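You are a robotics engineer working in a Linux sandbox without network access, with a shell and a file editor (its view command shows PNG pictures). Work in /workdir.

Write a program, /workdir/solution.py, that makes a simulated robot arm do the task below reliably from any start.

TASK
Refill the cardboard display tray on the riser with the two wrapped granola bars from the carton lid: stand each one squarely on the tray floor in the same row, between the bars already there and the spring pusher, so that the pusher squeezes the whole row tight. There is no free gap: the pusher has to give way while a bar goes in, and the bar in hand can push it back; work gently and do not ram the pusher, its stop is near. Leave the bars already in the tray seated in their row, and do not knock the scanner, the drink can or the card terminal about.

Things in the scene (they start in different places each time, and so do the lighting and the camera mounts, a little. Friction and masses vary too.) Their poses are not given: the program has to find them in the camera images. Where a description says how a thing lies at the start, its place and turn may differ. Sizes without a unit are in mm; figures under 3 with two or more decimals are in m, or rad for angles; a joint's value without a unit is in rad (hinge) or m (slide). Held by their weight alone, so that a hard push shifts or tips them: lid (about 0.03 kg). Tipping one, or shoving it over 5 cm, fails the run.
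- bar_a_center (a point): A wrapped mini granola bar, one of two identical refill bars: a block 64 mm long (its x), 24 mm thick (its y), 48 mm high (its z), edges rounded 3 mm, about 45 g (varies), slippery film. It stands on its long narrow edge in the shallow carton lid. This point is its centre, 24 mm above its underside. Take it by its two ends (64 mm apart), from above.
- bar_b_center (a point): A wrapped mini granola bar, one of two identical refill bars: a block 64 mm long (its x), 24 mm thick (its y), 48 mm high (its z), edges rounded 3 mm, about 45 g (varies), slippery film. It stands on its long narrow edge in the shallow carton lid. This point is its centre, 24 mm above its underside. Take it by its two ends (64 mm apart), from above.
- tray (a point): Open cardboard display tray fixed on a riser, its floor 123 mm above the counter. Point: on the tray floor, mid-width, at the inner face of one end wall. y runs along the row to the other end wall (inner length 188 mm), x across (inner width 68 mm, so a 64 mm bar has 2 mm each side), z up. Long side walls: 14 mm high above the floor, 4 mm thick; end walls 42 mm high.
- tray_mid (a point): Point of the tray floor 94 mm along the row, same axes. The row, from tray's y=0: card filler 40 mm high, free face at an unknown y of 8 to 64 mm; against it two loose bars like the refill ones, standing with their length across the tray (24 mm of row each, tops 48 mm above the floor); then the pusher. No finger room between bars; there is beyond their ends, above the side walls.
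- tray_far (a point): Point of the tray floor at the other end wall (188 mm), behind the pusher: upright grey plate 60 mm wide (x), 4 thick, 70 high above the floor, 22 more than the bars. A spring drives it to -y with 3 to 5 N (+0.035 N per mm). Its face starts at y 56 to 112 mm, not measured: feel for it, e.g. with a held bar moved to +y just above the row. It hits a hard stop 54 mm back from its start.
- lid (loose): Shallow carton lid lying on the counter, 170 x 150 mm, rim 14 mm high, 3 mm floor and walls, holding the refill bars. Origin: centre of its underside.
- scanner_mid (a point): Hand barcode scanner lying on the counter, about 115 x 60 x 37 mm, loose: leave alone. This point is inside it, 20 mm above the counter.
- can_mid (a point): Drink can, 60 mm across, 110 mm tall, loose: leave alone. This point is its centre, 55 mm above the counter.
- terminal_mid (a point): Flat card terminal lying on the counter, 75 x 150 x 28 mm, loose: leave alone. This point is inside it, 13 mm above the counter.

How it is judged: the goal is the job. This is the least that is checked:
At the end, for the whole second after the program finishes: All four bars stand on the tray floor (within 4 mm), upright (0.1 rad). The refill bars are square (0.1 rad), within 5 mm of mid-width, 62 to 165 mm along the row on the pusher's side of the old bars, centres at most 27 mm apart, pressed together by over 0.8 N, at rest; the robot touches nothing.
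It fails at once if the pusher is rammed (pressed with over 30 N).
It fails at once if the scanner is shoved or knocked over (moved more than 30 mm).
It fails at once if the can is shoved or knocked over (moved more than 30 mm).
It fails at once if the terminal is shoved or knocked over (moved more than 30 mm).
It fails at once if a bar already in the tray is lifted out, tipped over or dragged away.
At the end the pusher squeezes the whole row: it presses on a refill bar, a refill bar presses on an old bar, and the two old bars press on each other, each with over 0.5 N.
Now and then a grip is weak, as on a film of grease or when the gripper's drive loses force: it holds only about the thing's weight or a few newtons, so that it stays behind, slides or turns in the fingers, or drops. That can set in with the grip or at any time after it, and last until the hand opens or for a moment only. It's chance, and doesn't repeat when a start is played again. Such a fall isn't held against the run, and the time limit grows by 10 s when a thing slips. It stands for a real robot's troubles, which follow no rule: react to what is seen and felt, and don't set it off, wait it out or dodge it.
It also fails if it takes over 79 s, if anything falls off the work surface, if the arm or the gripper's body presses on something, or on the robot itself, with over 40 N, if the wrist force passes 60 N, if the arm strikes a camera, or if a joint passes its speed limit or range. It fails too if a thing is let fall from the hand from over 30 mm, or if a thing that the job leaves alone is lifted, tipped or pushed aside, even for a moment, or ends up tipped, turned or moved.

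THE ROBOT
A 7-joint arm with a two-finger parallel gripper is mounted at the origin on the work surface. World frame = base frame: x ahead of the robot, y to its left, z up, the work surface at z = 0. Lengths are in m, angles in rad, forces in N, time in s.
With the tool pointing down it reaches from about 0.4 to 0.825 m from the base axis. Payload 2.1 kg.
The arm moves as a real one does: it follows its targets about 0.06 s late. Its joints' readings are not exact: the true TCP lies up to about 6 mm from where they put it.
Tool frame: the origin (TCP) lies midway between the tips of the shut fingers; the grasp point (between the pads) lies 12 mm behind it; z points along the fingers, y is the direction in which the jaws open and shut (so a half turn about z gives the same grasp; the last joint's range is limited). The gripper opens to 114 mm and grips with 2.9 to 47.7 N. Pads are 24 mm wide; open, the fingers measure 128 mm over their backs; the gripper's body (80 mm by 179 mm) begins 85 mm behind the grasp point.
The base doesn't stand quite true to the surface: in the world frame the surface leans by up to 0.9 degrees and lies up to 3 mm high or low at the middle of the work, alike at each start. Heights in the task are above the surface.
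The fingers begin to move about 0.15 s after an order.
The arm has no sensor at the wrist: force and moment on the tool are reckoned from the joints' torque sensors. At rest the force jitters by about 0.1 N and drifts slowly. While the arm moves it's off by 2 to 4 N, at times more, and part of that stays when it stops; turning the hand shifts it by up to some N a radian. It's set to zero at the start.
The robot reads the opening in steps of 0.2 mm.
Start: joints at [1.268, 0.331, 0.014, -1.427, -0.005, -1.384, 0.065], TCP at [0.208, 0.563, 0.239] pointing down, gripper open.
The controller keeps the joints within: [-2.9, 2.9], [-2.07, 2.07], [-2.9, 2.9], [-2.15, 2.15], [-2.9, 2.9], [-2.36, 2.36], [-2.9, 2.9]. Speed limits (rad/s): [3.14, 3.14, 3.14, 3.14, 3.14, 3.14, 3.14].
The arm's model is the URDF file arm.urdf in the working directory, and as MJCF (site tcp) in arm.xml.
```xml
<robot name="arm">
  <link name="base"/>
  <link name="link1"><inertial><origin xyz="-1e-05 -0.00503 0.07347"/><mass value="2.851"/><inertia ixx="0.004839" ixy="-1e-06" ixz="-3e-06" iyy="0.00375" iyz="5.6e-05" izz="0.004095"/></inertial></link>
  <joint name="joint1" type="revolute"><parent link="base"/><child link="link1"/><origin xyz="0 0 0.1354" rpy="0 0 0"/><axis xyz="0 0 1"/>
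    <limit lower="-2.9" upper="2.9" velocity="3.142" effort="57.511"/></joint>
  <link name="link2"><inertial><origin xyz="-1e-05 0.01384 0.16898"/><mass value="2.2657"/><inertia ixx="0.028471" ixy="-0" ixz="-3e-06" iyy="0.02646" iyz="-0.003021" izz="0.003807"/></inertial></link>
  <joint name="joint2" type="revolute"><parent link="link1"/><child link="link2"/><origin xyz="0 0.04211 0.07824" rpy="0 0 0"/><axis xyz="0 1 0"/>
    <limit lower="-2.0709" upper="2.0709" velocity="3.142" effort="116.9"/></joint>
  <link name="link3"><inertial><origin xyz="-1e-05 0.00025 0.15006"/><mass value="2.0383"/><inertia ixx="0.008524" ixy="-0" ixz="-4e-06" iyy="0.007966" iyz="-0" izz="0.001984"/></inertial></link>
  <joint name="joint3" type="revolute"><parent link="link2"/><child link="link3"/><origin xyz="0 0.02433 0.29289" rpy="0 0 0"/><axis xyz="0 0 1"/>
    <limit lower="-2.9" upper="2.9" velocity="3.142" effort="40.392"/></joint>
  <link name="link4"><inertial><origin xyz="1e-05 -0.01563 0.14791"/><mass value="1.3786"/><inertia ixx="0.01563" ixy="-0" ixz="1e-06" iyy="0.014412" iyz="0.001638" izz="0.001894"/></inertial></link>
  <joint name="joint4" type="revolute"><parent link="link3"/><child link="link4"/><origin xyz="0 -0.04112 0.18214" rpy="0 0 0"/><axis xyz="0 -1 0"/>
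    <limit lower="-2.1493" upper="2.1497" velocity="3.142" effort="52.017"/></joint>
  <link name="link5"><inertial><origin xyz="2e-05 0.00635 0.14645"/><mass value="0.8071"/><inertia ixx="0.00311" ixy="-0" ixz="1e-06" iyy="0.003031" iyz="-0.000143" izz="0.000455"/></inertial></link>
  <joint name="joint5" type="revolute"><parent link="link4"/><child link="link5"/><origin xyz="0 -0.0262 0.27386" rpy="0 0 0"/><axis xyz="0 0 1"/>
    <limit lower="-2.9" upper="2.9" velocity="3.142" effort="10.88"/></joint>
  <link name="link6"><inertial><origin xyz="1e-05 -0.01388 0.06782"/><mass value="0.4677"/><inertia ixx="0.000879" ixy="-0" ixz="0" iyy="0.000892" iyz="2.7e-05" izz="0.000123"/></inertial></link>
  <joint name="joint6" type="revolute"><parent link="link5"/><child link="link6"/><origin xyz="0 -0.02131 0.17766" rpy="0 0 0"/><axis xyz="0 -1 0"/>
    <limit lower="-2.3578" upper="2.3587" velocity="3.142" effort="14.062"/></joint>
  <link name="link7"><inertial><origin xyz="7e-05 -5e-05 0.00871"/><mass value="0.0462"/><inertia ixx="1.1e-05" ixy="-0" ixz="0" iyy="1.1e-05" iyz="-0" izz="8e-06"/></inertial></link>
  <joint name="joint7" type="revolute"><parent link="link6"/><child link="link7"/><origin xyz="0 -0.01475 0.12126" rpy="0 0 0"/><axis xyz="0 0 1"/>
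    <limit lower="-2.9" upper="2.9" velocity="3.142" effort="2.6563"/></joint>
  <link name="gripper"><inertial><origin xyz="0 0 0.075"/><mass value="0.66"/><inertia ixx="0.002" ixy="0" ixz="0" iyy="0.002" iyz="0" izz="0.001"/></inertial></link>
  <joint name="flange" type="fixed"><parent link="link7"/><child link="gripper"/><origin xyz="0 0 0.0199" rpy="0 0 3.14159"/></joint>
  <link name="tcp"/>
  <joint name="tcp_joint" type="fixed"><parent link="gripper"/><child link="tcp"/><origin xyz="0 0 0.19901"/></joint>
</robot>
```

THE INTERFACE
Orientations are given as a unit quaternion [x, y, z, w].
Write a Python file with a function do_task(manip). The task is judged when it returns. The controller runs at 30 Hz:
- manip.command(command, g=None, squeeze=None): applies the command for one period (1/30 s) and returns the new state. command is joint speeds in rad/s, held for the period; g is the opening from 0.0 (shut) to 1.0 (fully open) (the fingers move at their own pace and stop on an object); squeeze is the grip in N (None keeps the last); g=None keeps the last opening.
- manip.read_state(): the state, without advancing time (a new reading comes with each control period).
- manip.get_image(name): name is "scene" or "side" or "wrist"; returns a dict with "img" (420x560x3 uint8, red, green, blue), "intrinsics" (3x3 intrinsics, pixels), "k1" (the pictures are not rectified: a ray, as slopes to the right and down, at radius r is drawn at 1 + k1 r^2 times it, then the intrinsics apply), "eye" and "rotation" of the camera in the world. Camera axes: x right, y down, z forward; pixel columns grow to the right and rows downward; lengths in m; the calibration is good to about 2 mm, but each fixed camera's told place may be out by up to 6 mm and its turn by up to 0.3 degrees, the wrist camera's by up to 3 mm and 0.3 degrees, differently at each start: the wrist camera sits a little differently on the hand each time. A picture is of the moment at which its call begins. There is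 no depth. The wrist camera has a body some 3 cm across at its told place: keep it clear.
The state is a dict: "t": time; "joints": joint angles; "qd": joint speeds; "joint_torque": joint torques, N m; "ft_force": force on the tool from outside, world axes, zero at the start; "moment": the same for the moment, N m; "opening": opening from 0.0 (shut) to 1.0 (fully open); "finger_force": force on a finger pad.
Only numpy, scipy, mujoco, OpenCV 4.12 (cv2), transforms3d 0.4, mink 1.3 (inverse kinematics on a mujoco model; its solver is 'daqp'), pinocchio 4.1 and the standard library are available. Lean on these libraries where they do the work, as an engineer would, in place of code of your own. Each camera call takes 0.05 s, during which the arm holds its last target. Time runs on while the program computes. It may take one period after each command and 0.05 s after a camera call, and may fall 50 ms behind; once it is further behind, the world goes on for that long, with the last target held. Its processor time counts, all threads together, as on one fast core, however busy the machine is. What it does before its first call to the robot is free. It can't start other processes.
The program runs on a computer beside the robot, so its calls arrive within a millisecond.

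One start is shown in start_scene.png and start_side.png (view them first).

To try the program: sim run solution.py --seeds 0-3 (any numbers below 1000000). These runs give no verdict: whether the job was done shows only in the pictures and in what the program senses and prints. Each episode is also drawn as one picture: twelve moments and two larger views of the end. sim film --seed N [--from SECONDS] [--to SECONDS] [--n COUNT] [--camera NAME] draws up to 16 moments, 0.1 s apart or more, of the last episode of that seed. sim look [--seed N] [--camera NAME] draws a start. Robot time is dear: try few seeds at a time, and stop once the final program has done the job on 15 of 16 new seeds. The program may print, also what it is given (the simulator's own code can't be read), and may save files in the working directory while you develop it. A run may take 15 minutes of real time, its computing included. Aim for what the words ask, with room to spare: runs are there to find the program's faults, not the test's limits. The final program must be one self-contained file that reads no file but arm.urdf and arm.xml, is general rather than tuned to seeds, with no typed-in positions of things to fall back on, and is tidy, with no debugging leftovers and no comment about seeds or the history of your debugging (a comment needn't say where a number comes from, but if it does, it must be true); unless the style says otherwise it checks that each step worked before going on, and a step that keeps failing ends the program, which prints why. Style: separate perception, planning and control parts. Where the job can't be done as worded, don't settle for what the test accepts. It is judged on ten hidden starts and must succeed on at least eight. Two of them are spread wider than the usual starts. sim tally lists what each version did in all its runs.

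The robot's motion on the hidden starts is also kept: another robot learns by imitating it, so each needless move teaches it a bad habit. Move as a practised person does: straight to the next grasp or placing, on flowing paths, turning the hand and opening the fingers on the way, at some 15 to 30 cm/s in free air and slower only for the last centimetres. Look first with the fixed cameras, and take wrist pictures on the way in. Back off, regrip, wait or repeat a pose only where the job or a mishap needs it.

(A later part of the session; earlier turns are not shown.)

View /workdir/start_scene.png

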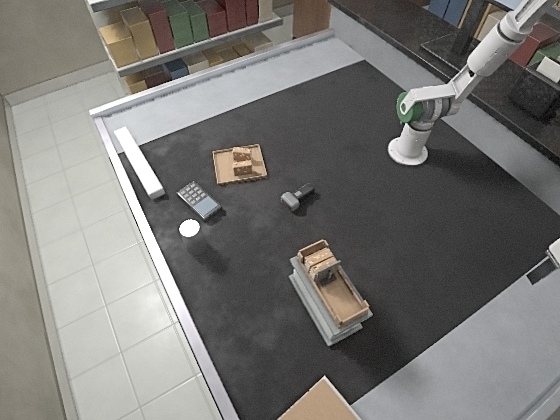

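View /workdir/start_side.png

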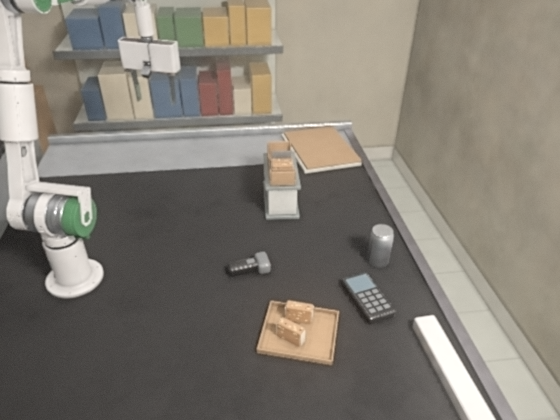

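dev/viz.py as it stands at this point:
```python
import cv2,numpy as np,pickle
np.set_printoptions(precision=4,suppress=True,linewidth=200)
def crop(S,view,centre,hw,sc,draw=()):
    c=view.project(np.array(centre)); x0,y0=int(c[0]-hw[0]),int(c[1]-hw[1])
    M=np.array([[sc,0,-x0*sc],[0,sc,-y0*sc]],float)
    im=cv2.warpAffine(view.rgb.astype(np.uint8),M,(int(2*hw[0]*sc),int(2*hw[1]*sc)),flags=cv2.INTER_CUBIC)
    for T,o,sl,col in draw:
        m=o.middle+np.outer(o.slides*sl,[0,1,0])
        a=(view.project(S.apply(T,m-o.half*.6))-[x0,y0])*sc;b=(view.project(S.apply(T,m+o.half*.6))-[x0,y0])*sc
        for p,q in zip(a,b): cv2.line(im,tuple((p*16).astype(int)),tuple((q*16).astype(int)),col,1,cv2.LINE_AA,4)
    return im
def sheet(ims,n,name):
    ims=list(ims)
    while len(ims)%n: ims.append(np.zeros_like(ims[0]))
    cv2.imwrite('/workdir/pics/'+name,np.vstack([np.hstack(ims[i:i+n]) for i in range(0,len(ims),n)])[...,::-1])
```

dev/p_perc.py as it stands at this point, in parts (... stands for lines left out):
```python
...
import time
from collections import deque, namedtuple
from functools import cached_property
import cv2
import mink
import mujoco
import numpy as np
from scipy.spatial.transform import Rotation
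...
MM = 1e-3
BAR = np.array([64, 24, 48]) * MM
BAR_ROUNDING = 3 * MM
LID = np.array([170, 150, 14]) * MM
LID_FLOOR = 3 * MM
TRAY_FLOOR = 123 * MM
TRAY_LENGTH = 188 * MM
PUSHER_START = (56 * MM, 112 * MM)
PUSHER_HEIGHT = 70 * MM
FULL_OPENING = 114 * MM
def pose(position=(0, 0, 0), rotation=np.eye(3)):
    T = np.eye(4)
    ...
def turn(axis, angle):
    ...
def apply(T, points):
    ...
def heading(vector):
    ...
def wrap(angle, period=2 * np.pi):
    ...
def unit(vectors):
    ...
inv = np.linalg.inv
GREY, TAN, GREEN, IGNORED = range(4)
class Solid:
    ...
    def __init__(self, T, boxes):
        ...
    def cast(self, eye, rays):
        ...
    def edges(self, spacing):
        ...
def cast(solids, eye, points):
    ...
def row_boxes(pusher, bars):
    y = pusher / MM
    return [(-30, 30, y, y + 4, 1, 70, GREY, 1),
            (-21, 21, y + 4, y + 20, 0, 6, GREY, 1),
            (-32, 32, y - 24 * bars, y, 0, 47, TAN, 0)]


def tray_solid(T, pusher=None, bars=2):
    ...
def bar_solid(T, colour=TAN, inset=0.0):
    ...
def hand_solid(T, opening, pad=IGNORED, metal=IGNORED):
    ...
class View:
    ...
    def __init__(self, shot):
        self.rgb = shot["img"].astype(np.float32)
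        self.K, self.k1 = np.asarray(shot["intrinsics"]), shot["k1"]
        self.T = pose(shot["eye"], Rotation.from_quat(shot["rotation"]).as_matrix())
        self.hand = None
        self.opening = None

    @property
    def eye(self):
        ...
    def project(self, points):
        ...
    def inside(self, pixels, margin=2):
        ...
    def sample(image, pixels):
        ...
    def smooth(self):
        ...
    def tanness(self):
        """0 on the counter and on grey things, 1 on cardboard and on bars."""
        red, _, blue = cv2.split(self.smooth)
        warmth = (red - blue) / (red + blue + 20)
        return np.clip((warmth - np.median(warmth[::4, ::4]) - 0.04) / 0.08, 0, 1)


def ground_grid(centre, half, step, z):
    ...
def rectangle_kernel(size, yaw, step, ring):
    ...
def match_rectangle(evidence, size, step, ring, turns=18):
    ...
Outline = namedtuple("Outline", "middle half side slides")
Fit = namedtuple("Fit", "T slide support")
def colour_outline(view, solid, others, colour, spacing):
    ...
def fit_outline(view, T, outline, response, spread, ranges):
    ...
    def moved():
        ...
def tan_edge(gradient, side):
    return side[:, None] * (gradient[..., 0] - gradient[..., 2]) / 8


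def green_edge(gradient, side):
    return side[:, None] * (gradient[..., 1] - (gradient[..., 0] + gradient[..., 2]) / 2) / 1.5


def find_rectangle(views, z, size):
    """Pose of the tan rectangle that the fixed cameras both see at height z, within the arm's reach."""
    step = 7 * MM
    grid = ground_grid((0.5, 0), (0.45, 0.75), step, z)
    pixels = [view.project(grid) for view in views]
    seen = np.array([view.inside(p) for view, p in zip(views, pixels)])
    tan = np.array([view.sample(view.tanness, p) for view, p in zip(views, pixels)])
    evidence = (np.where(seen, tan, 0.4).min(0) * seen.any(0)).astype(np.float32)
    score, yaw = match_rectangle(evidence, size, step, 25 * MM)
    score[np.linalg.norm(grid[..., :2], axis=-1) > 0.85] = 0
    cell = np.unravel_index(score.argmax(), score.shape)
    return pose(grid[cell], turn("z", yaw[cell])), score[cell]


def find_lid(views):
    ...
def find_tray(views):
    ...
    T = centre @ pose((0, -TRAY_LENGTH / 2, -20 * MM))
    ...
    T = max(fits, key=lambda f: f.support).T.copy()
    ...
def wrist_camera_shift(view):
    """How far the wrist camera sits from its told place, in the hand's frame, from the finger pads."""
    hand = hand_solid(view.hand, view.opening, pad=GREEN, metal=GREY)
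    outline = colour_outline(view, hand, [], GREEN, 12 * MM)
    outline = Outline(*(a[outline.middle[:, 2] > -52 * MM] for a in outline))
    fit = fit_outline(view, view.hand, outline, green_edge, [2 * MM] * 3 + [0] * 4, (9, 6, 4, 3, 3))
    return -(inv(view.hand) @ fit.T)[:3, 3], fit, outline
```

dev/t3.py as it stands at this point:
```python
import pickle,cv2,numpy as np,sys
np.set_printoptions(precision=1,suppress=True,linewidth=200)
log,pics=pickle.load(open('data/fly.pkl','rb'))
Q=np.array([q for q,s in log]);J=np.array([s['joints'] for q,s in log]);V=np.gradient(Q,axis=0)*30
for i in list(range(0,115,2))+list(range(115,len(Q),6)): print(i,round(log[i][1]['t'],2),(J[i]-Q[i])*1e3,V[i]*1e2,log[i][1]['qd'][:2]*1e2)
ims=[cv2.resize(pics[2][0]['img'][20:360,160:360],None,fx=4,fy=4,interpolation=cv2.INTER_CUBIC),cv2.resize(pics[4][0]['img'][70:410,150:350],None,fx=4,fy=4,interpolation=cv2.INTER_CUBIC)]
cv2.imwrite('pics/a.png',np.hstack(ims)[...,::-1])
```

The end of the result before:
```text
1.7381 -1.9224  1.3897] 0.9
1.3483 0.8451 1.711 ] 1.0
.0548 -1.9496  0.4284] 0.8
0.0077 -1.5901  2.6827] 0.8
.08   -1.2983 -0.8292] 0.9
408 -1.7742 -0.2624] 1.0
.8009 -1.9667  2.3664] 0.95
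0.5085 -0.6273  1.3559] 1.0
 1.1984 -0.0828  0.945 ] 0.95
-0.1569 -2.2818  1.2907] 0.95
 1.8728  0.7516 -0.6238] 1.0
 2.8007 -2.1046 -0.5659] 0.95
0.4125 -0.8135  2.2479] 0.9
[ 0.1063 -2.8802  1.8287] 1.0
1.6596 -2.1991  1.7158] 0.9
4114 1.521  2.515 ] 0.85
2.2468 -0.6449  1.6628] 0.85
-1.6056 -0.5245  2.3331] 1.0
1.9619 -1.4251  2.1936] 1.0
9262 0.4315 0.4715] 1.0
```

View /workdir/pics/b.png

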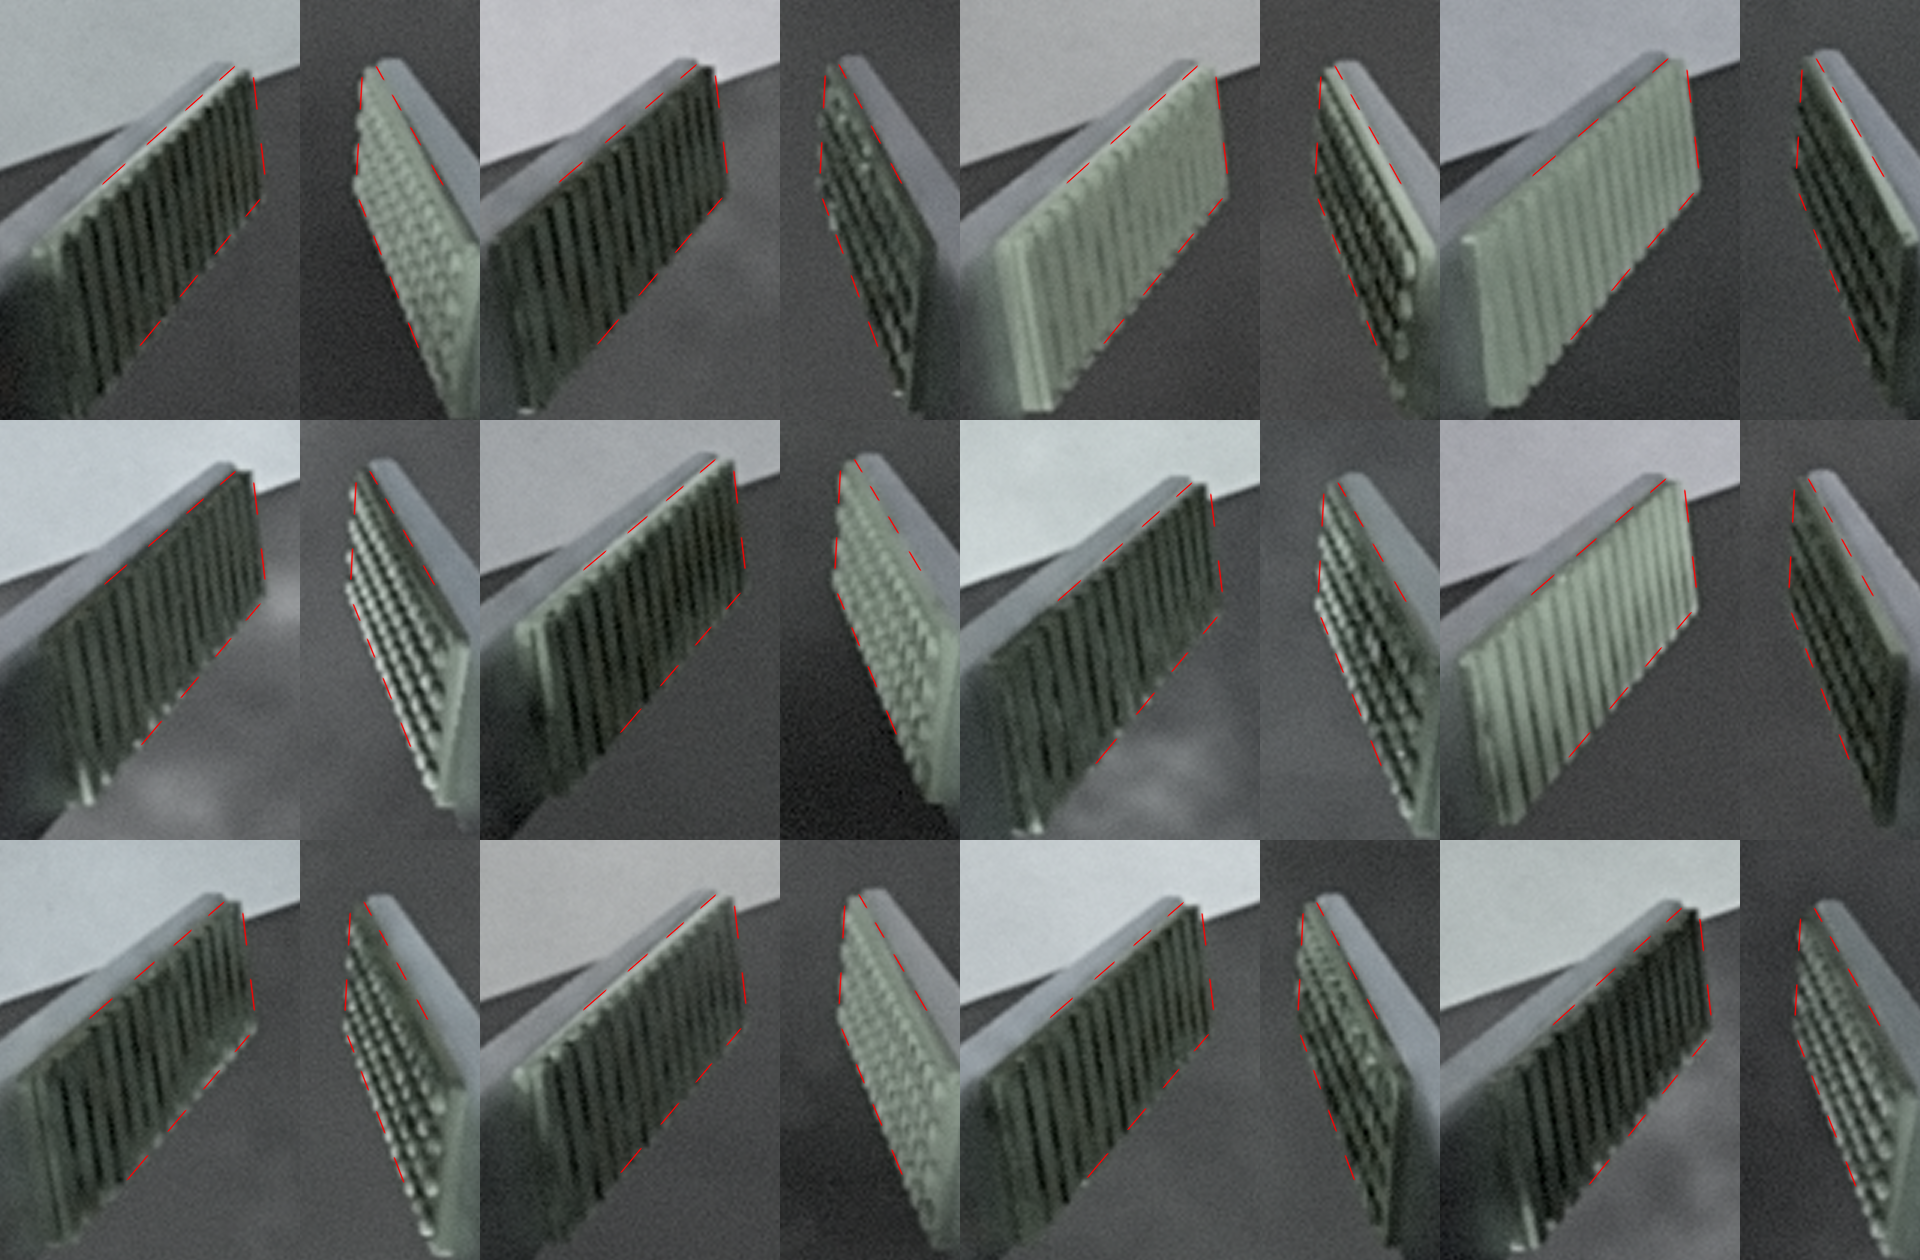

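```bash
cd /workdir; python - <<'E'
s=open('dev/p_perc.py').read()
s=s.replace("    return -(inv(view.hand) @ fit.T)[:3, 3], fit, outline\n","    return -(inv(view.hand) @ fit.T)[:3, 3] if fit.support > 0.5 else np.zeros(3)\n")
s=s.replace('''        return np.clip((warmth - np.median(warmth[::4, ::4]) - 0.04) / 0.08, 0, 1)
''','''        return np.clip((warmth - np.percentile(warmth[::4, ::4], 35) - 0.04) / 0.08, 0, 1)

    @cached_property
    def hue(self):
        """Yellowness of tan things: higher on the bars than on cardboard."""
        red, green, blue = cv2.split(self.smooth)
        return (green - blue) / np.maximum(red - blue, 8)
''')
s=s.replace('''def find_rectangle(''','''def any_edge(gradient, side):
    red, green, blue = np.moveaxis(gradient, -1, 0)
    return np.sqrt(green ** 2 + (1.5 * (red - blue)) ** 2 + (4 * (2 * green - red - blue)) ** 2) / 14


def find_rectangle(''')
s+='''

def fit_tray(view, T, pusher, bars, others, rough):
    """Refine the tray's pose and the pusher's place in a wrist picture; slide is the pusher's place."""
    others = [hand_solid(view.hand, view.opening), *others]
    stages = [([0.01, 0.01, 0.004, 0, 0, 0.05, 0.006], (26, 16, 9))] if rough else []
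    stages.append(([0.004, 0.004, 0.004, 0.008, 0.008, 0.02, 0.004], (9, 5, 3, 3)))
    for spread, ranges in stages:
        outline = colour_outline(view, tray_solid(T, pusher, bars), others, TAN, 11 * MM)
        fit = fit_outline(view, T, outline, tan_edge, spread, ranges)
        T, pusher = fit.T, pusher + fit.slide
    view.dbg.append((T, outline, fit.slide, (255, 0, 0)))
    return Fit(T, pusher, fit.support)


def bar_outline(view, T, others):
    """Silhouette and creases of a bar, allowing for its rounded edges."""
    radius = 2 * MM
    middle, half, signs, box = bar_solid(T, inset=radius).edges(14 * MM)
    sight = unit(apply(inv(T), view.eye) - middle)
    faces = (signs * sight > 0.12).sum(1)
    rim = unit(np.cross(half, sight))
    rim *= np.sign((rim * signs).sum(1))[:, None]
    middle = middle + radius * np.where(faces[:, None] == 2, unit(signs), rim)
    world = apply(T, middle)
    hidden = cast(others, view.eye, world)[0] < np.linalg.norm(world - view.eye, axis=1) - 2 * MM
    keep = (faces > 0) & ~hidden & view.inside(view.project(world), 4)
    return Outline(middle[keep], half[keep], np.zeros(keep.sum()), np.zeros(keep.sum()))


def fit_bar(view, T, spread, ranges, others=()):
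    others = [hand_solid(view.hand, view.opening), *others]
    outline = bar_outline(view, T, others)
    fit = fit_outline(view, T, outline, any_edge, [*spread, 0], ranges)
    view.dbg.append((fit.T, outline, 0, (0, 0, 255)))
    return fit


def cardboard_hue(view):
    return np.median(view.hue[view.tanness > 0.9])


def top_face_candidates(view, card_hue, centre, half, z, size, count):
    """Poses of the best bar-coloured rectangles at height z, best first."""
    step = 2 * MM
    grid = ground_grid(centre, half, step, z)
    pixels = view.project(grid)
    yellow = view.tanness * np.clip((view.hue - card_hue - 0.01) / 0.05, 0, 1)
    evidence = view.sample(yellow.astype(np.float32), pixels) * view.inside(pixels)
    score, yaw = match_rectangle(evidence, size, step, 6 * MM, turns=24)
    found = []
    for _ in range(count):
        cell = np.unravel_index(score.argmax(), score.shape)
        found.append((pose(grid[cell], turn("z", yaw[cell])), float(score[cell])))
        score[np.linalg.norm(grid - grid[cell], axis=-1) < 30 * MM] = -1
    return found
'''
s=s.replace("        self.opening = None\n","        self.opening = None\n        self.dbg = []\n")
open('dev/p_perc.py','w').write(s)
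E
cat > dev/t6.py <<'E'
import sys,time;sys.path.insert(0,'dev')
import p_perc as S,fly;from viz import *
D=pickle.load(open(f'data/s0.pkl','rb'))
V=[S.View(D['scene']),S.View(D['side'])]
T,p=S.find_tray(V);L=S.find_lid(V);print(T[:3,3],p)
v=S.View(D['wrist']);v.hand=S.pose(*fly.fk(D['state']['joints']));v.opening=.114
d=S.wrist_camera_shift(v);mount=S.inv(v.T)@v.hand
log,pics=pickle.load(open('data/fly.pkl','rb'));ims=[];ims2=[]
for i,(w,s) in enumerate(pics):
    v=S.View(w);v.hand=v.T@mount;v.opening=s['opening']*.114;v.T[:3,3]+=v.hand[:3,:3]@d
    t=time.process_time()
    if i<5:
        f=S.fit_tray(v,T,p,2,[],True);print(i,f.T[:3,3]*1e3,np.degrees(S.Rotation.from_matrix(f.T[:3,:3]).as_rotvec()),f.T[:3,2],f.slide*1e3,f.support,time.process_time()-t)
        ims.append(crop(S,v,S.apply(f.T,[0,.094,.03]),(90,170),3.5,v.dbg))
    else:
        for c,sc in S.top_face_candidates(v,S.cardboard_hue(v),L[:2,3],(.11,.11),.051,S.BAR[:2],2):
            f=S.fit_bar(v,c@S.pose((0,0,-.024)),[.003,.003,.004,0,0,.08],(6,4,3,2));print(i,sc,f.T[:3,3]*1e3,np.degrees(S.heading(f.T[:3,0])),f.support,time.process_time()-t)
            ims2.append(crop(S,v,f.T[:3,3],(70,45),6,v.dbg))
sheet(ims[:3],3,'a.png');sheet(ims2,2,'b.png')
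E
python dev/t6.py
```

View /workdir/pics/a.png

View /workdir/pics/b.png

```text
[0.61   0.0343 0.123 ] 0.10400000000000004
0 [609.0422  32.1239 118.5455] [ -0.266   -0.0294 -20.0526] [0.0003 0.0046 1.    ] 107.8644192645451 0.8529411764705882 0.012844794999999909
1 [609.4283  32.7364 120.458 ] [ -0.8971   0.6324 -20.0755] [0.0135 0.0134 0.9998] 104.88454694008827 0.8928571428571429 0.011575492999999826
2 [609.7221  32.8804 118.4125] [ -0.4008   0.3651 -20.1019] [0.0075 0.0057 1.    ] 107.89692427036094 0.8656716417910447 0.011285564000000026
3 [610.9073  34.1326 117.8909] [ -0.0031  -0.1556 -20.0964] [-0.0027  0.0005  1.    ] 107.2503818316595 0.9090909090909091 0.010572841999999971
4 [611.193  34.421 116.066] [  0.2402  -0.2439 -20.097 ] [-0.0049 -0.0034  1.    ] 107.42399989140203 0.9473684210526315 0.009811110999999872
5 0.7021175026893616 [ 471.237  -212.5352   26.7358] 15.686353998308437 0.5 0.028734413000000014
5 0.6597886681556702 [ 481.6424 -278.9065   26.8416] 13.57591127899121 0.6363636363636364 0.038436334000000016
6 0.7429270148277283 [ 481.0625 -282.6253   26.4839] 14.872097392215565 1.0 0.027157791000000042
6 0.6605788469314575 [ 470.4334 -212.0802   26.021 ] 9.931822515317183 0.6 0.03700274299999995
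7 0.7266843914985657 [ 482.8904 -282.1379   24.4316] 14.060416940454775 0.9 0.02827008199999992
7 0.5792725086212158 [ 471.5299 -213.9953   24.3492] 11.252961175149848 0.6 0.03823706400000004
```

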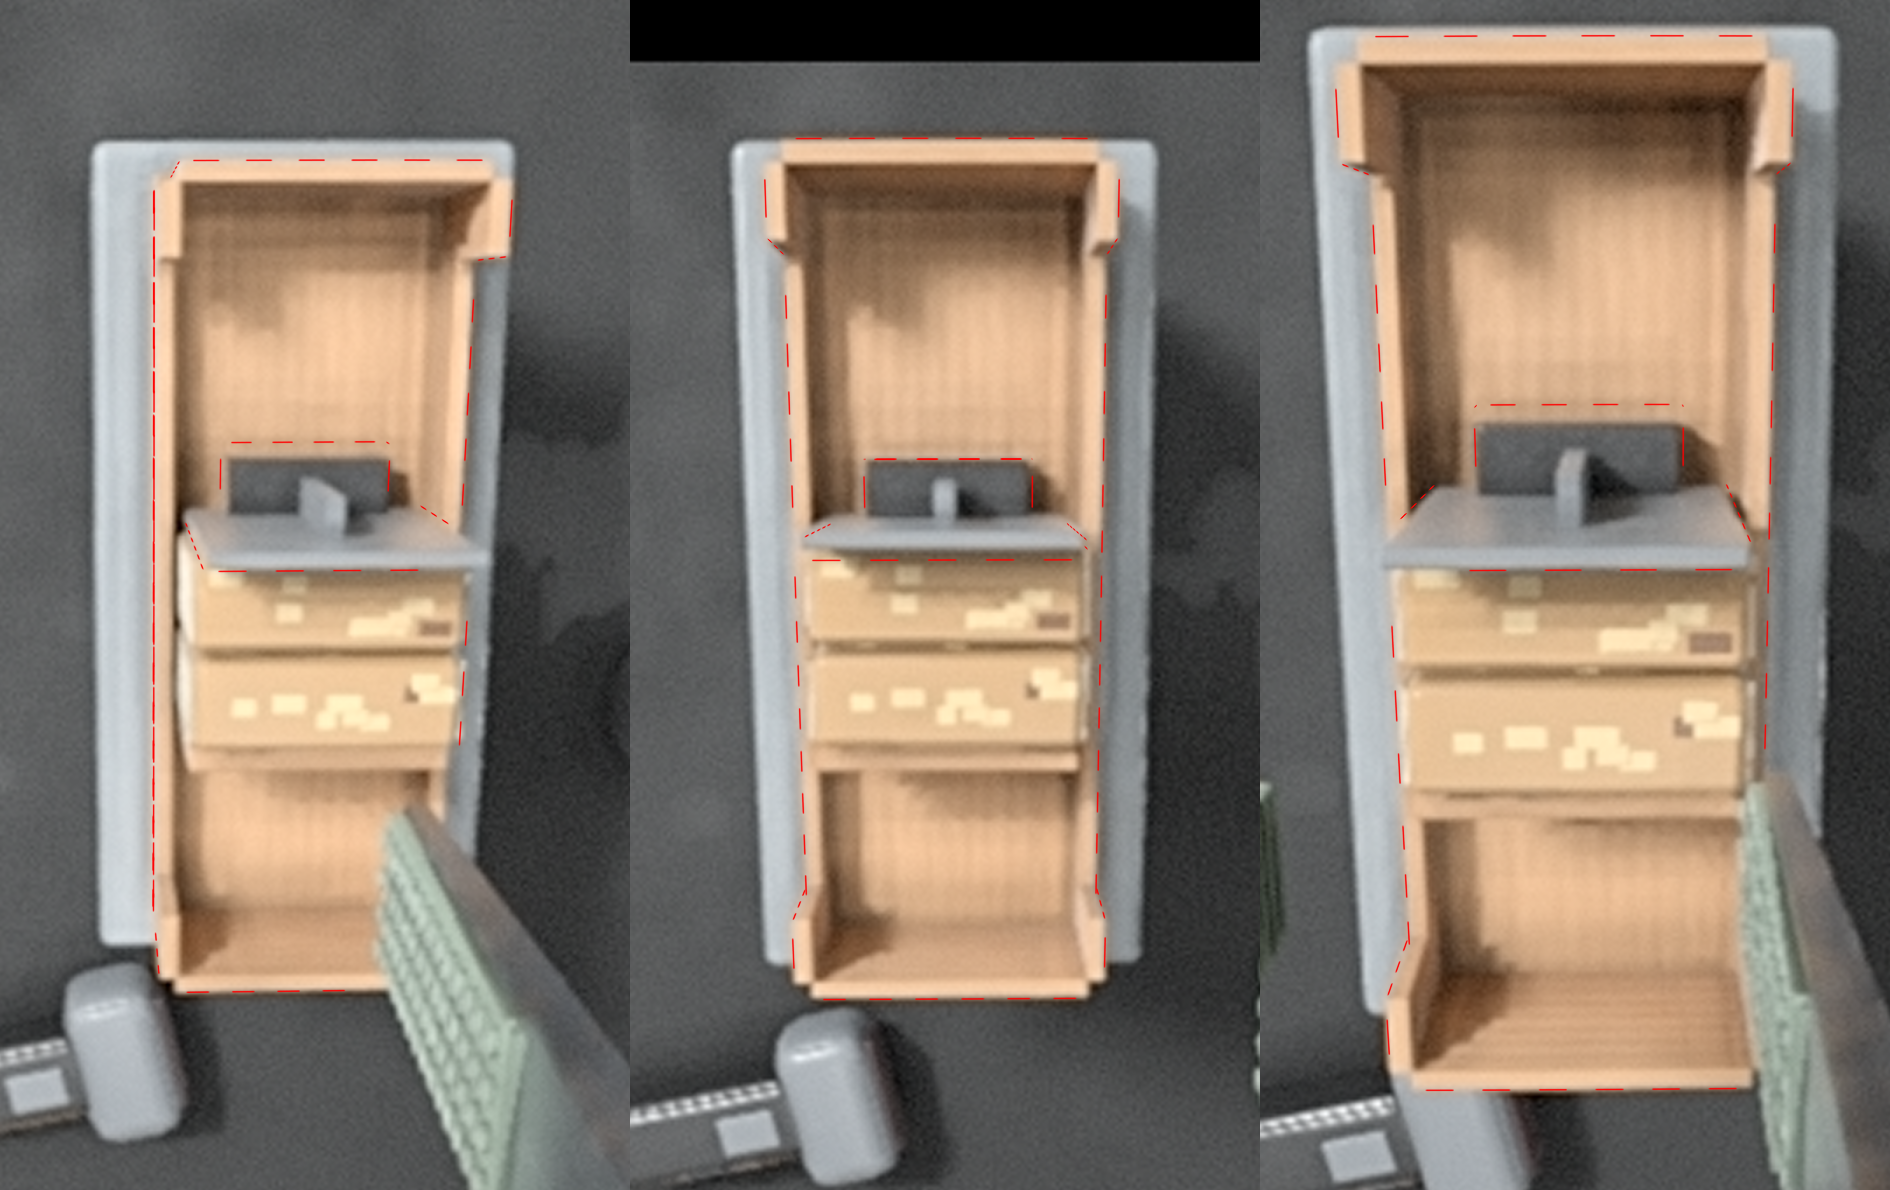

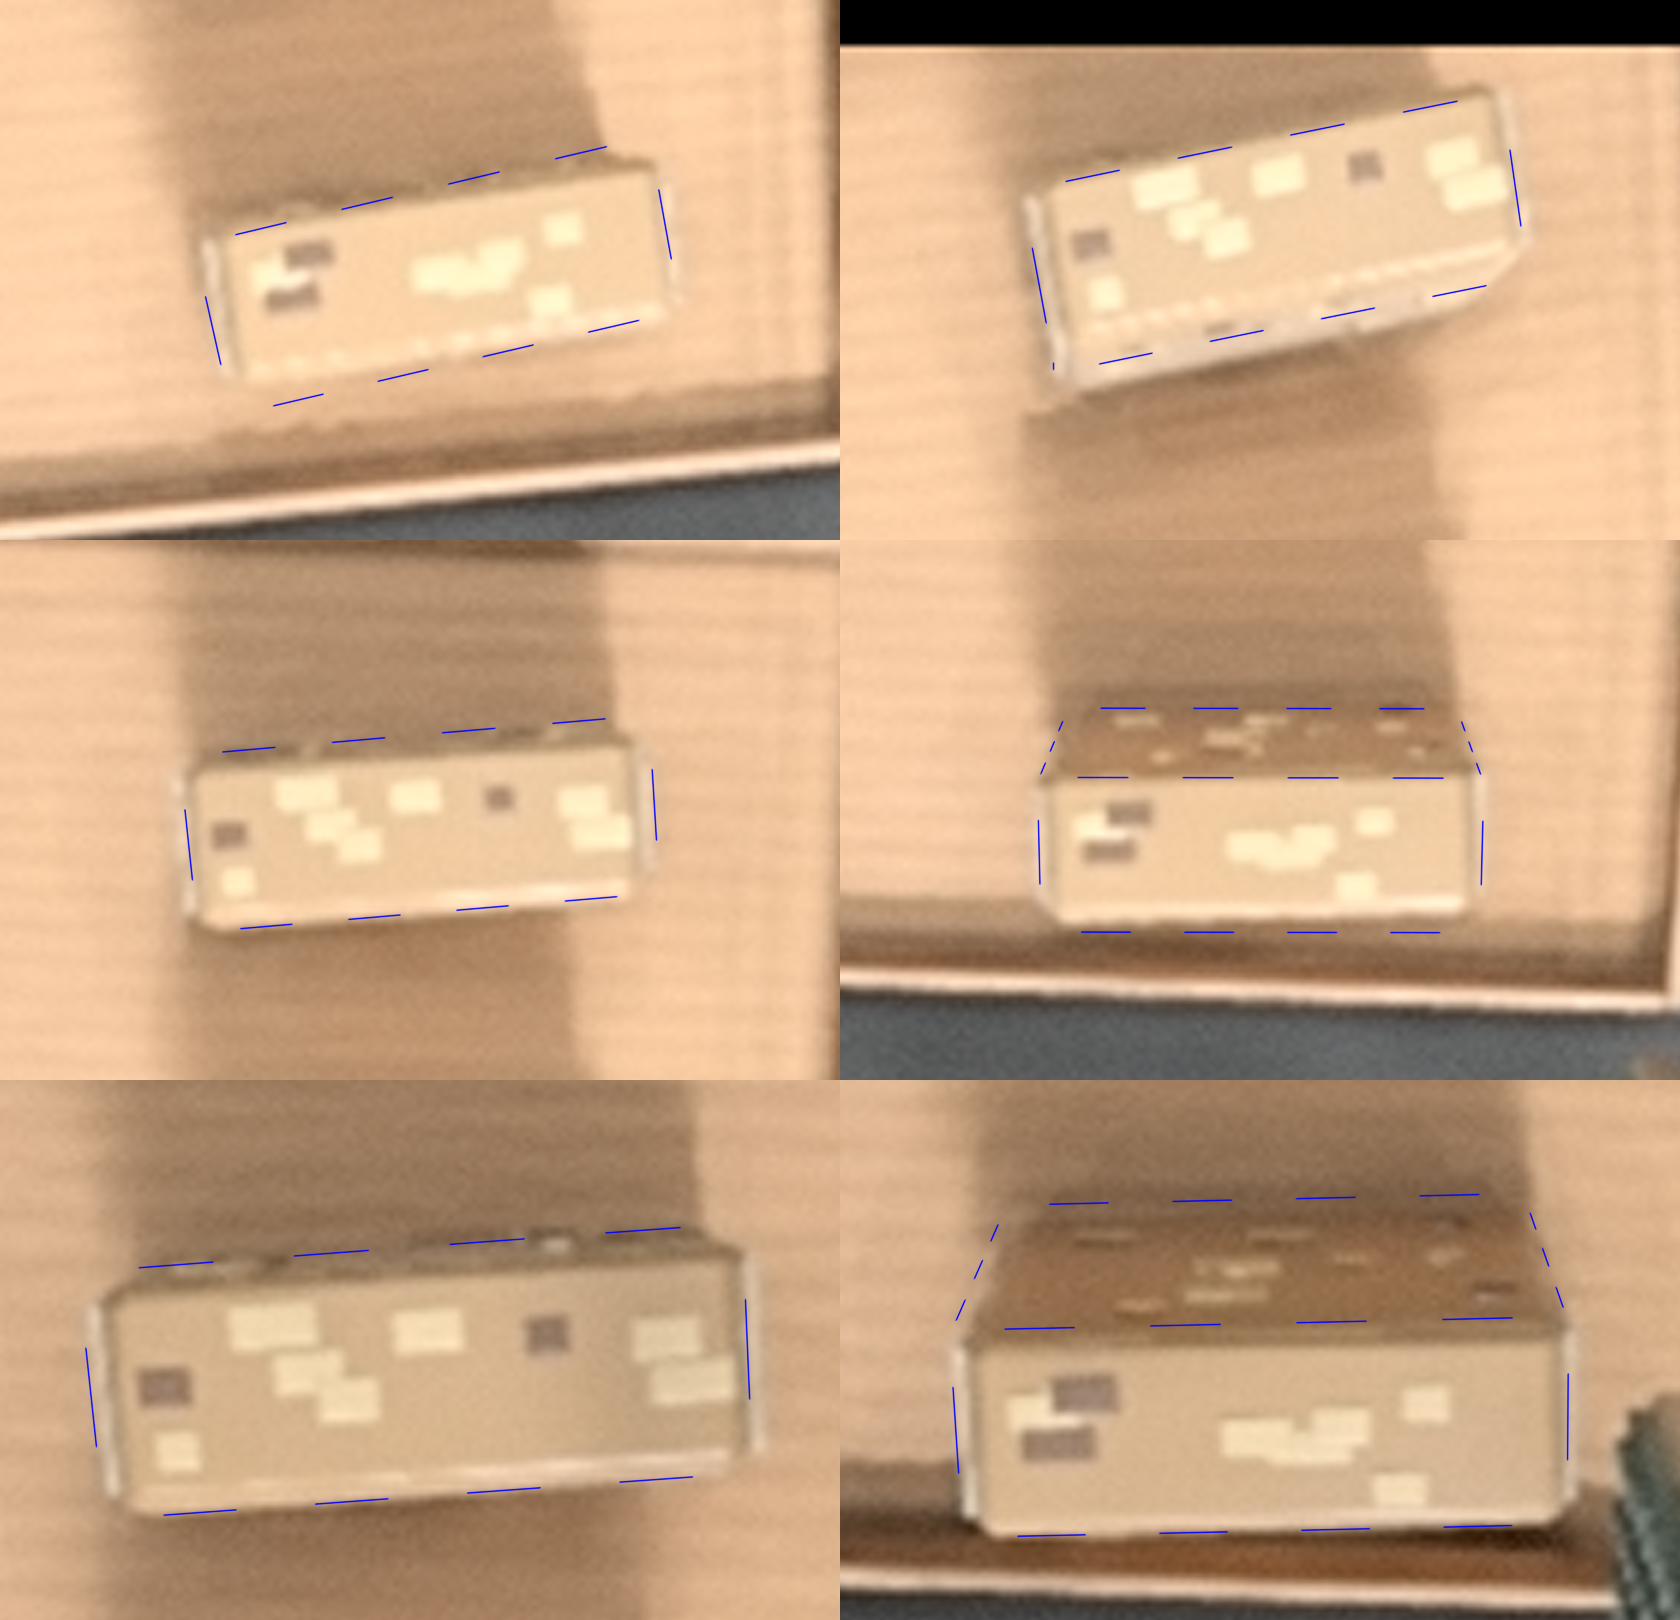

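```bash
cd /workdir; sed -i 's/(-21, 21, y + 4, y + 20, 0, 6, GREY, 1)/(-20, 20, y + 4, y + 16, 0, 6, GREY, 1)/; s/radius = 2 \* MM/radius = BAR_ROUNDING/' dev/p_perc.py
cat > dev/p_ctrl.py <<'E'


# ----------------------------------------------------------------------------------- control

PERIOD = 1 / 30
LAG = 0.06
JOINT_SPEED = 2.5
TURN_SPEED = 1.5
POINT_DOWN = np.diag([1.0, -1.0, -1.0])


def hand_pose(target):
    """A target is (x, y, z, yaw, pitch); pitch leans the hand about its jaws' axis, towards the camera."""
    return pose(target[:3], turn("z", target[3]) @ turn("y", target[4]) @ POINT_DOWN)


def hand_target(T):
    return np.r_[T[:3, 3], heading(T[:3, 1]) + np.pi / 2, np.arctan2(-T[2, 0], -T[2, 2])]


class Stroke:
    """A straight move at even speed with cosine ramps. Strokes add up, so overlapping ones round their corner."""

    def __init__(self, delta, cruise, ramp):
        self.delta, self.cruise, self.ramp, self.t = delta, max(cruise, 1e-3), ramp, 0.0

    def _run_up(self, t):
        u = np.clip(t / self.ramp, 0, 1)
        return self.ramp * (u / 2 - np.sin(np.pi * u) / (2 * np.pi)) + max(t - self.ramp, 0)

    @property
    def left(self):
        return self.cruise + self.ramp - self.t

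    @property
    def to_go(self):
        return self.delta * (1 - (self._run_up(self.t) - self._run_up(self.t - self.cruise)) / self.cruise)


class Arm:
    """Plays strokes through inverse kinematics, works the gripper and takes the wrist pictures."""

    def __init__(self, manip):
        self.manip = manip
        model = mujoco.MjModel.from_xml_path("arm.xml")
        self.config, self.measured = mink.Configuration(model), mink.Configuration(model)
        self.reach = mink.FrameTask("tcp", "site", position_cost=1.0, orientation_cost=0.3)
        self.posture = mink.PostureTask(model, cost=[0, 0, 2e-3, 0, 0, 0, 0], gain=0.02)
        self.posture.set_target(np.zeros(7))
        self.limits = [mink.ConfigurationLimit(model, min_distance_from_limits=0.03)]
        self.strokes, self.forces = [], deque(maxlen=3)
        self.opening_order, self.squeeze = 1.0, None
        self.camera_shift = np.zeros(3)
        self.watch = None

    def start(self):
        """Take over from where the arm stands."""
        self.state = self.manip.command(np.zeros(7))
        self.forces.append(self.state["ft_force"])
        self.config.update(self.state["joints"])
        self.target = self.goal = hand_target(self.hand)
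        self.velocity = np.zeros(5)

    @property
    def hand(self):
        self.measured.update(self.state["joints"])
        return self.measured.get_transform_frame_to_world("tcp", "site").as_matrix()

    @property
    def opening(self):
        return self.state["opening"] * FULL_OPENING

    @property
    def force(self):
        return np.mean(self.forces, axis=0)

    @property
    def time_left(self):
        return max((s.left for s in self.strokes), default=0.0)

    def look(self):
        view = View(self.manip.get_image("wrist"))
        view.hand, view.opening = view.T @ self.hand_in_camera, self.opening
        view.T[:3, 3] += view.hand[:3, :3] @ self.camera_shift
        return view

    def fingers(self, opening, squeeze=None):
        self.opening_order, self.squeeze = min(opening / FULL_OPENING, 1.0), squeeze

    def move(self, goal, speed, ramp=0.4):
        """Begin a stroke to the goal, on top of those still under way."""
        delta = goal - self.goal
        cruise = max(np.linalg.norm(delta[:3]) / speed, np.abs(delta[3:]).max() / TURN_SPEED)
        self.strokes.append(Stroke(delta, cruise, ramp))
        self.goal = np.array(goal)

    def steer(self, goal, duration=0.3):
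        """Bend the move under way towards a corrected goal."""
        delta = goal - self.goal
        duration = max(duration, np.linalg.norm(delta[:3]) / 0.08, np.abs(delta[3:]).max() / 0.8)
        self.strokes.append(Stroke(delta, duration / 2, duration / 2))
        self.goal = np.array(goal)

    def halt(self, ramp=0.0):
        """Drop the strokes under way: brake over the ramp time, or else hold the hand where it is."""
        self.strokes, self.goal = [], self.target
        if ramp:
            brake = Stroke(self.velocity * ramp, ramp, ramp)
            brake.t = ramp
            self.strokes, self.goal = [brake], self.target + brake.to_go

    def step(self):
        for stroke in self.strokes:
            stroke.t += PERIOD
        self.strokes = [s for s in self.strokes if s.left > 0]
        target = self.goal - sum(s.to_go for s in self.strokes)
        self.velocity, self.target = (target - self.target) / PERIOD, target
        before = self.config.q
        self.reach.set_target(mink.SE3.from_matrix(hand_pose(target)))
        for _ in range(2):
            self.config.integrate_inplace(
                mink.solve_ik(self.config, [self.reach, self.posture], 1.0, "daqp", 1e-6, limits=self.limits), 1.0)
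        speeds = (self.config.q - before) / PERIOD
        speeds /= max(1.0, np.abs(speeds).max() / JOINT_SPEED)
        self.config.update(before + speeds * PERIOD)
        self.state = self.manip.command(speeds, g=self.opening_order, squeeze=self.squeeze)
        self.forces.append(self.state["ft_force"])
        if self.watch:
            self.watch()

    def run(self, left=0.0, until=None):
        """Play on until that much time is left of the strokes; True if the condition came about first."""
        while self.time_left > left:
            self.step()
            if until and until():
                return True
        return False

    def wait(self, duration, until=None):
        for _ in range(round(duration / PERIOD)):
            self.step()
            if until and until():
                return True
        return False
E
cat > dev/p_job.py <<'E'


# ---------------------------------------------------------------------------------- planning

FREE_SPEED = 0.28
GRIP_HEIGHT = 20 * MM
APPROACH_OPENING = 90 * MM
GRIP_FORCE = 35.0
UPRIGHT_IN_HAND = pose((0, 0, GRIP_HEIGHT - BAR[2] / 2), np.array([[0, 1, 0], [1, 0, 0], [0, 0, -1.0]]))


def wrist_angle(target):
    return heading(target[:2]) - target[3]


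def with_yaw_in_range(target):
    target = np.array(target)
    target[3] = heading(target[:2]) - wrap(wrist_angle(target))
    return target


def either_way_round(target, preferred_yaw, limit=2.6):
    flipped = target * [1, 1, 1, 1, -1] + [0, 0, 0, np.pi, 0]
    options = [t for t in map(with_yaw_in_range, (target, flipped)) if abs(wrist_angle(t)) < limit]
    return min(options, key=lambda t: abs(t[3] - preferred_yaw))


def raised(target, height):
    return target + [0, 0, height, 0, 0]


def route(start, goal, tray, hang):
    line = np.linspace(start, goal, 60)
    local = apply(inv(tray), line[:, :3])
    outside = np.hypot(np.maximum(abs(local[:, 0]) - 0.05, 0), np.maximum(abs(local[:, 1] - 0.094) - 0.105, 0))
    near = np.flatnonzero(outside < 0.07)
    safe = tray[2, 3] + PUSHER_HEIGHT + hang + 25 * MM
    vias = [np.r_[line[i, :2], safe, line[i, 3:]] for i in near[[0, -1]] if line[i, 2] < safe] if len(near) else []
    return [*vias, goal]


class Job:
    def __init__(self, manip):
        self.manip, self.arm = manip, Arm(manip)

    def say(self, *a):
        print(f"{self.arm.state['t']:5.2f}", *a)

    def survey(self):
        views = [View(self.manip.get_image(name)) for name in ("scene", "side")]
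        wrist = View(self.manip.get_image("wrist"))
        self.tray, self.pusher = find_tray(views)
        self.lid = find_lid(views)
        arm = self.arm
        arm.start()
        wrist.hand, wrist.opening = arm.hand, arm.opening
        arm.hand_in_camera = inv(wrist.T) @ wrist.hand
        arm.camera_shift = wrist_camera_shift(wrist)
        self.say(self.tray[:3, 3], self.pusher, arm.camera_shift)

    def travel(self, points):
        for i, point in enumerate(points):
            if i:
                self.arm.run(left=0.4)
            self.arm.move(point, FREE_SPEED)

    def grasp_target(self, bar, yaw):
        return either_way_round(hand_target(bar @ inv(UPRIGHT_IN_HAND)) * [1, 1, 1, 1, 0], yaw)

    def pick(self, bar):
        arm = self.arm
        row_yaw = heading(self.tray[:3, 1])
        guess = self.lid @ pose((0, 0, LID_FLOOR + BAR[2] / 2)) if bar is None else bar
        above = raised(self.grasp_target(guess, row_yaw), 0.13)
        self.travel(route(arm.goal, above, self.tray, 0))
        arm.fingers(APPROACH_OPENING)
        other = None
        if bar is None:
            arm.run(left=0.55)
            view = arm.look()
            found = top_face_candidates(view, cardboard_hue(view), self.lid[:2, 3], (0.11, 0.11), LID_FLOOR + BAR[2], BAR[:2], 2)
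            fits = [fit_bar(view, T @ pose((0, 0, -BAR[2] / 2)), [.003, .003, .003, 0, 0, .08], (6, 4, 3, 2)) for T, _ in found]
            self.say([round(s, 2) for _, s in found], [f.support for f in fits])
            bar, other = sorted((f.T for f in fits), key=lambda T: np.linalg.norm(T[:3, 3] - arm.target[:3]))
            arm.steer(raised(self.grasp_target(bar, arm.goal[3]), 0.13), 0.55)
        arm.run(left=0.3)
        arm.move(raised(self.grasp_target(bar, arm.goal[3]), 0.045), 0.2, 0.35)
        arm.run(left=0.35)
        fit = fit_bar(arm.look(), bar, [.003, .003, .003, 0, 0, .05], (9, 6, 4, 3))
        self.say("bar", fit.T[:3, 3], (fit.T - bar)[:3, 3] * 1e3, fit.support)
        grasp = self.grasp_target(fit.T, arm.goal[3])
        arm.steer(raised(grasp, 0.045))
        arm.move(grasp, 0.12, 0.35)
        arm.run(left=0.1)
        arm.fingers(0.0, GRIP_FORCE)
        arm.wait(1.0, until=lambda: arm.state["finger_force"] > 0.7 * GRIP_FORCE)
        self.say("grip", arm.opening, arm.state["finger_force"], (hand_target(arm.hand) - grasp) * 1e3)
        self.held = UPRIGHT_IN_HAND
        return other

    def in_row(self, y, z):
        return with_yaw_in_range(hand_target(self.tray @ pose((0, y, z + BAR[2] / 2)) @ inv(self.held)) * [1, 1, 1, 1, 0])

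    def see_held(self, view, others=()):
        fit = fit_bar(view, view.hand @ self.held, [.0007, .002, .002, .04, 0, 0], (7, 4, 3, 3), others)
        T = inv(view.hand) @ fit.T
        self.say("held", T[:3, 3] * 1e3, np.degrees(T[0, 2]), fit.support)
        return T

    def see_tray(self, view, bars, pusher, rough=False, held=True):
        fit = fit_tray(view, self.tray, pusher, bars, [bar_solid(view.hand @ self.held)] if held else [], rough)
        self.say("tray", fit.T[:3, 3] * 1e3, fit.T[:2, 2] * 1e3, round(np.degrees(heading(fit.T[:3, 1])), 2), round(fit.slide * 1e3, 2), round(fit.support, 2),
                 "pusher in hand", apply(inv(view.hand) @ fit.T, [0, fit.slide, 0.07]) * 1e3)
        return fit

    def place(self, bars):
        arm = self.arm
        arm.move(raised(arm.goal, 0.10), 0.25, 0.35)
        arm.run(left=0.35)
        entry = self.in_row(-0.035, 0.075)
        arm.move(entry, FREE_SPEED)
        arm.wait(0.3)
        self.see_held(arm.look())
        arm.run(left=0.4)
        arm.move(self.in_row(self.pusher - 0.035, 0.066), 0.15)
        arm.run(left=0.3)
        view = arm.look()
        self.see_held(view)
        fit = self.see_tray(view, bars, self.pusher, True)
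        self.tray, self.pusher = fit.T, fit.slide
        arm.move(self.in_row(self.pusher - 0.018, 0.054), 0.06, 0.3)
        arm.run(left=0.12)
        view = arm.look()
        self.see_held(view)
        fit = self.see_tray(view, bars, self.pusher)
        self.tray, self.pusher = fit.T, fit.slide
        arm.move(self.in_row(self.pusher + 0.015, 0.054), 0.04, 0.25)
        arm.run(left=0.0)
        view = arm.look()
        self.see_held(view, [tray_solid(self.tray, self.pusher + .027, bars)])
        fit = self.see_tray(view, bars, self.pusher + 0.027)
        gap = apply(inv(self.tray) @ fit.T, [0, fit.slide, 0.07])[1] - self.pusher - BAR[1]
        self.say("gap", gap * 1e3)
        base = arm.force
        arm.move(self.in_row(self.pusher + 0.015, 0.005), 0.06, 0.25)
        hit = arm.run(left=0.25, until=lambda: arm.force[2] - base[2] > 10)
        if not hit:
            arm.move(self.in_row(self.pusher + 0.015, -0.005), 0.015, 0.25)
            hit = arm.run(until=lambda: arm.force[2] - base[2] > 8)
        arm.halt()
        self.say("down", hit, (inv(self.tray) @ arm.hand @ self.held)[:3, 3] * 1e3, arm.force - base)
        self.see_held(arm.look(), [tray_solid(self.tray, self.pusher + .027, bars)])
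        arm.fingers(APPROACH_OPENING)
        arm.wait(0.6, until=lambda: arm.opening > BAR[0] + 8 * MM)
        arm.move(raised(arm.goal, 0.08), 0.22, 0.35)
        arm.run(left=0.25)
        fit = self.see_tray(arm.look(), bars + 1, self.pusher + BAR[1], held=False)
        self.tray, self.pusher = fit.T, fit.slide


def do_task(manip):
    np.set_printoptions(precision=4, suppress=True)
    job = Job(manip)
    job.survey()
    other = job.pick(None)
    job.place(2)
    job.pick(other)
    job.place(3)
    job.arm.run()
E
cat > dev/p_rec.py <<'E'


import pickle as _pk
_views=[];_vi=View.__init__
def _init(self,shot):
    _vi(self,shot);self.dbg=[];self.t=_log[-1][1]['t'] if _log else 0;self.shot=shot;_views.append(self)
View.__init__=_init
_log=[];_do=do_task
class _M:
    def __init__(s,m): s.m=m
    def __getattr__(s,k): return getattr(s.m,k)
    def command(s,c,g=None,squeeze=None):
        c,g,squeeze=_inject(s,c,g,squeeze)
        st=s.m.command(c,g=g,squeeze=squeeze);_log.append((c,st,g));return st
def _inject(s,c,g,sq): return c,g,sq
def do_task(m):
    try: _do(_M(m))
    finally:
        _pk.dump((_log,[dict(shot=v.shot,T=v.T,hand=v.hand,opening=v.opening,t=v.t,dbg=[(T,tuple(o),s,c) for T,o,s,c in v.dbg]) for v in _views]),open('/workdir/data/last.pkl','wb'))
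E
cat > dev/go.sh <<'E'
#!/bin/bash
# usage: go.sh seed... ; builds the recording version and runs it
cd /workdir; cat dev/p_perc.py dev/p_ctrl.py dev/p_job.py > dev/sol.py; cat dev/sol.py dev/p_rec.py $EXTRA > dev/rec.py
for s in "$@"; do sim run dev/rec.py --seeds $s; mv data/last.pkl data/r$s$TAG.pkl; done
E
chmod +x dev/go.sh; dev/go.sh 0
```

```text
seed 0: ran (21.46 s, 0.06 s of it while the program computed)
  peaks (forces smoothed over 0.04 s; joint_speed as a share of its limit): {'wrist_N': 20.06, 'joint_speed': 0.53}
  printed:
     0.24 [0.61   0.0343 0.123 ] 0.10700000000000004 [ 0.0016 -0.0019  0.0013]
     3.21 [0.56, 0.55] [0.6875, 0.35]
     4.09 bar [ 0.4684 -0.2046  0.0253] [ 1.9736  0.1381 -1.5784] 0.3
     5.14 grip 0.06723128412894135 35.205753457703395 [-0.2375 -3.0801  0.1742  0.1815  5.0289]
     5.88 held [ 0.4904  0.0402 -3.8201] 0.7192527419200788 0.45
     7.42 held [ 2.4666 -0.5566 -3.3978] -2.7625996105424346 0.6
     7.42 tray [610.3825  33.829  116.8618] [-3.9019 -8.1447] 69.85 107.87 0.77 pusher in hand [58.7739 -0.5671 22.8134]
     8.07 held [-1.1751  0.1218 -4.3836] 1.1697522706325432 0.35
     8.07 tray [609.9895  33.1812 117.7743] [7.0882 4.9561] 69.91 107.34 0.93 pusher in hand [21.9004 -1.7726  6.058 ]
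     9.22 held [-0.6576 -0.5484 -3.9066] 0.633700059618032 0.4375
     9.22 tray [609.7452  32.8921 120.1688] [16.0361 14.5569] 69.97 135.7 0.94 pusher in hand [16.5892 -3.0231  3.8137]
     9.22 gap 4.827111507518432
     9.57 down True [  2.9626 122.5039  77.8035] [-3.1851  0.5107 11.7806]
     9.57 held [ 0.8306 -1.0227 -5.2069] 0.6183104578223169 0.26666666666666666
    10.32 tray [609.3448  32.7099 120.0963] [11.7451 10.5944] 69.92 133.88 0.6 pusher in hand [ 9.745   0.013  39.3479]
    12.61 bar [ 0.482  -0.2809  0.025 ] [ 1.4385 -0.3615 -3.3423] 0.55
    13.69 grip 0.06419503258763432 34.93229269981384 [-0.3029 -3.1521  0.261   0.006   6.1076]
    14.43 held [-0.5876 -0.4253 -0.5802] 1.5495291899230348 0.85
    16.34 held [ 1.2249 -0.3292 -1.3798] -0.6260022472141563 0.65
    16.34 tray [609.8798  33.2127 118.9928] [10.2611  7.0246] 69.84 108.76 0.83 pusher in hand [37.2382 -2.1399 18.5966]
    16.82 held [-0.2144 -0.3289 -0.8401] 1.7715678920755 0.7
    16.82 tray [609.8817  33.1366 118.5848] [11.4106  6.9418] 69.91 111.81 0.56 pusher in hand [22.2241 -4.3693  8.7072]
    18.04 held [-0.8804 -0.4547 -0.605 ] 2.9107012559882977 0.9375
    18.04 tray [609.6359  32.8278 120.0107] [14.873  12.5486] 69.95 140.62 0.62 pusher in hand [17.1471 -2.4608  3.5697]
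    18.04 gap 4.868803398946915
    19.06 down True [  4.9524 124.5298  38.0264] [-3.0216 -0.1308 10.5107]
    19.06 held [ 0.2569 -0.3532 -1.2666] 0.1860416071712037 0.8888888888888888
    19.84 tray [610.0379  32.2968 115.0042] [15.2276  8.8439] 70.03 134.61 0.46 pusher in hand [7.0961 1.9867 6.8774]
seed 0 drawn, picture: /workdir/pics/film_24_0.png
1 run
```

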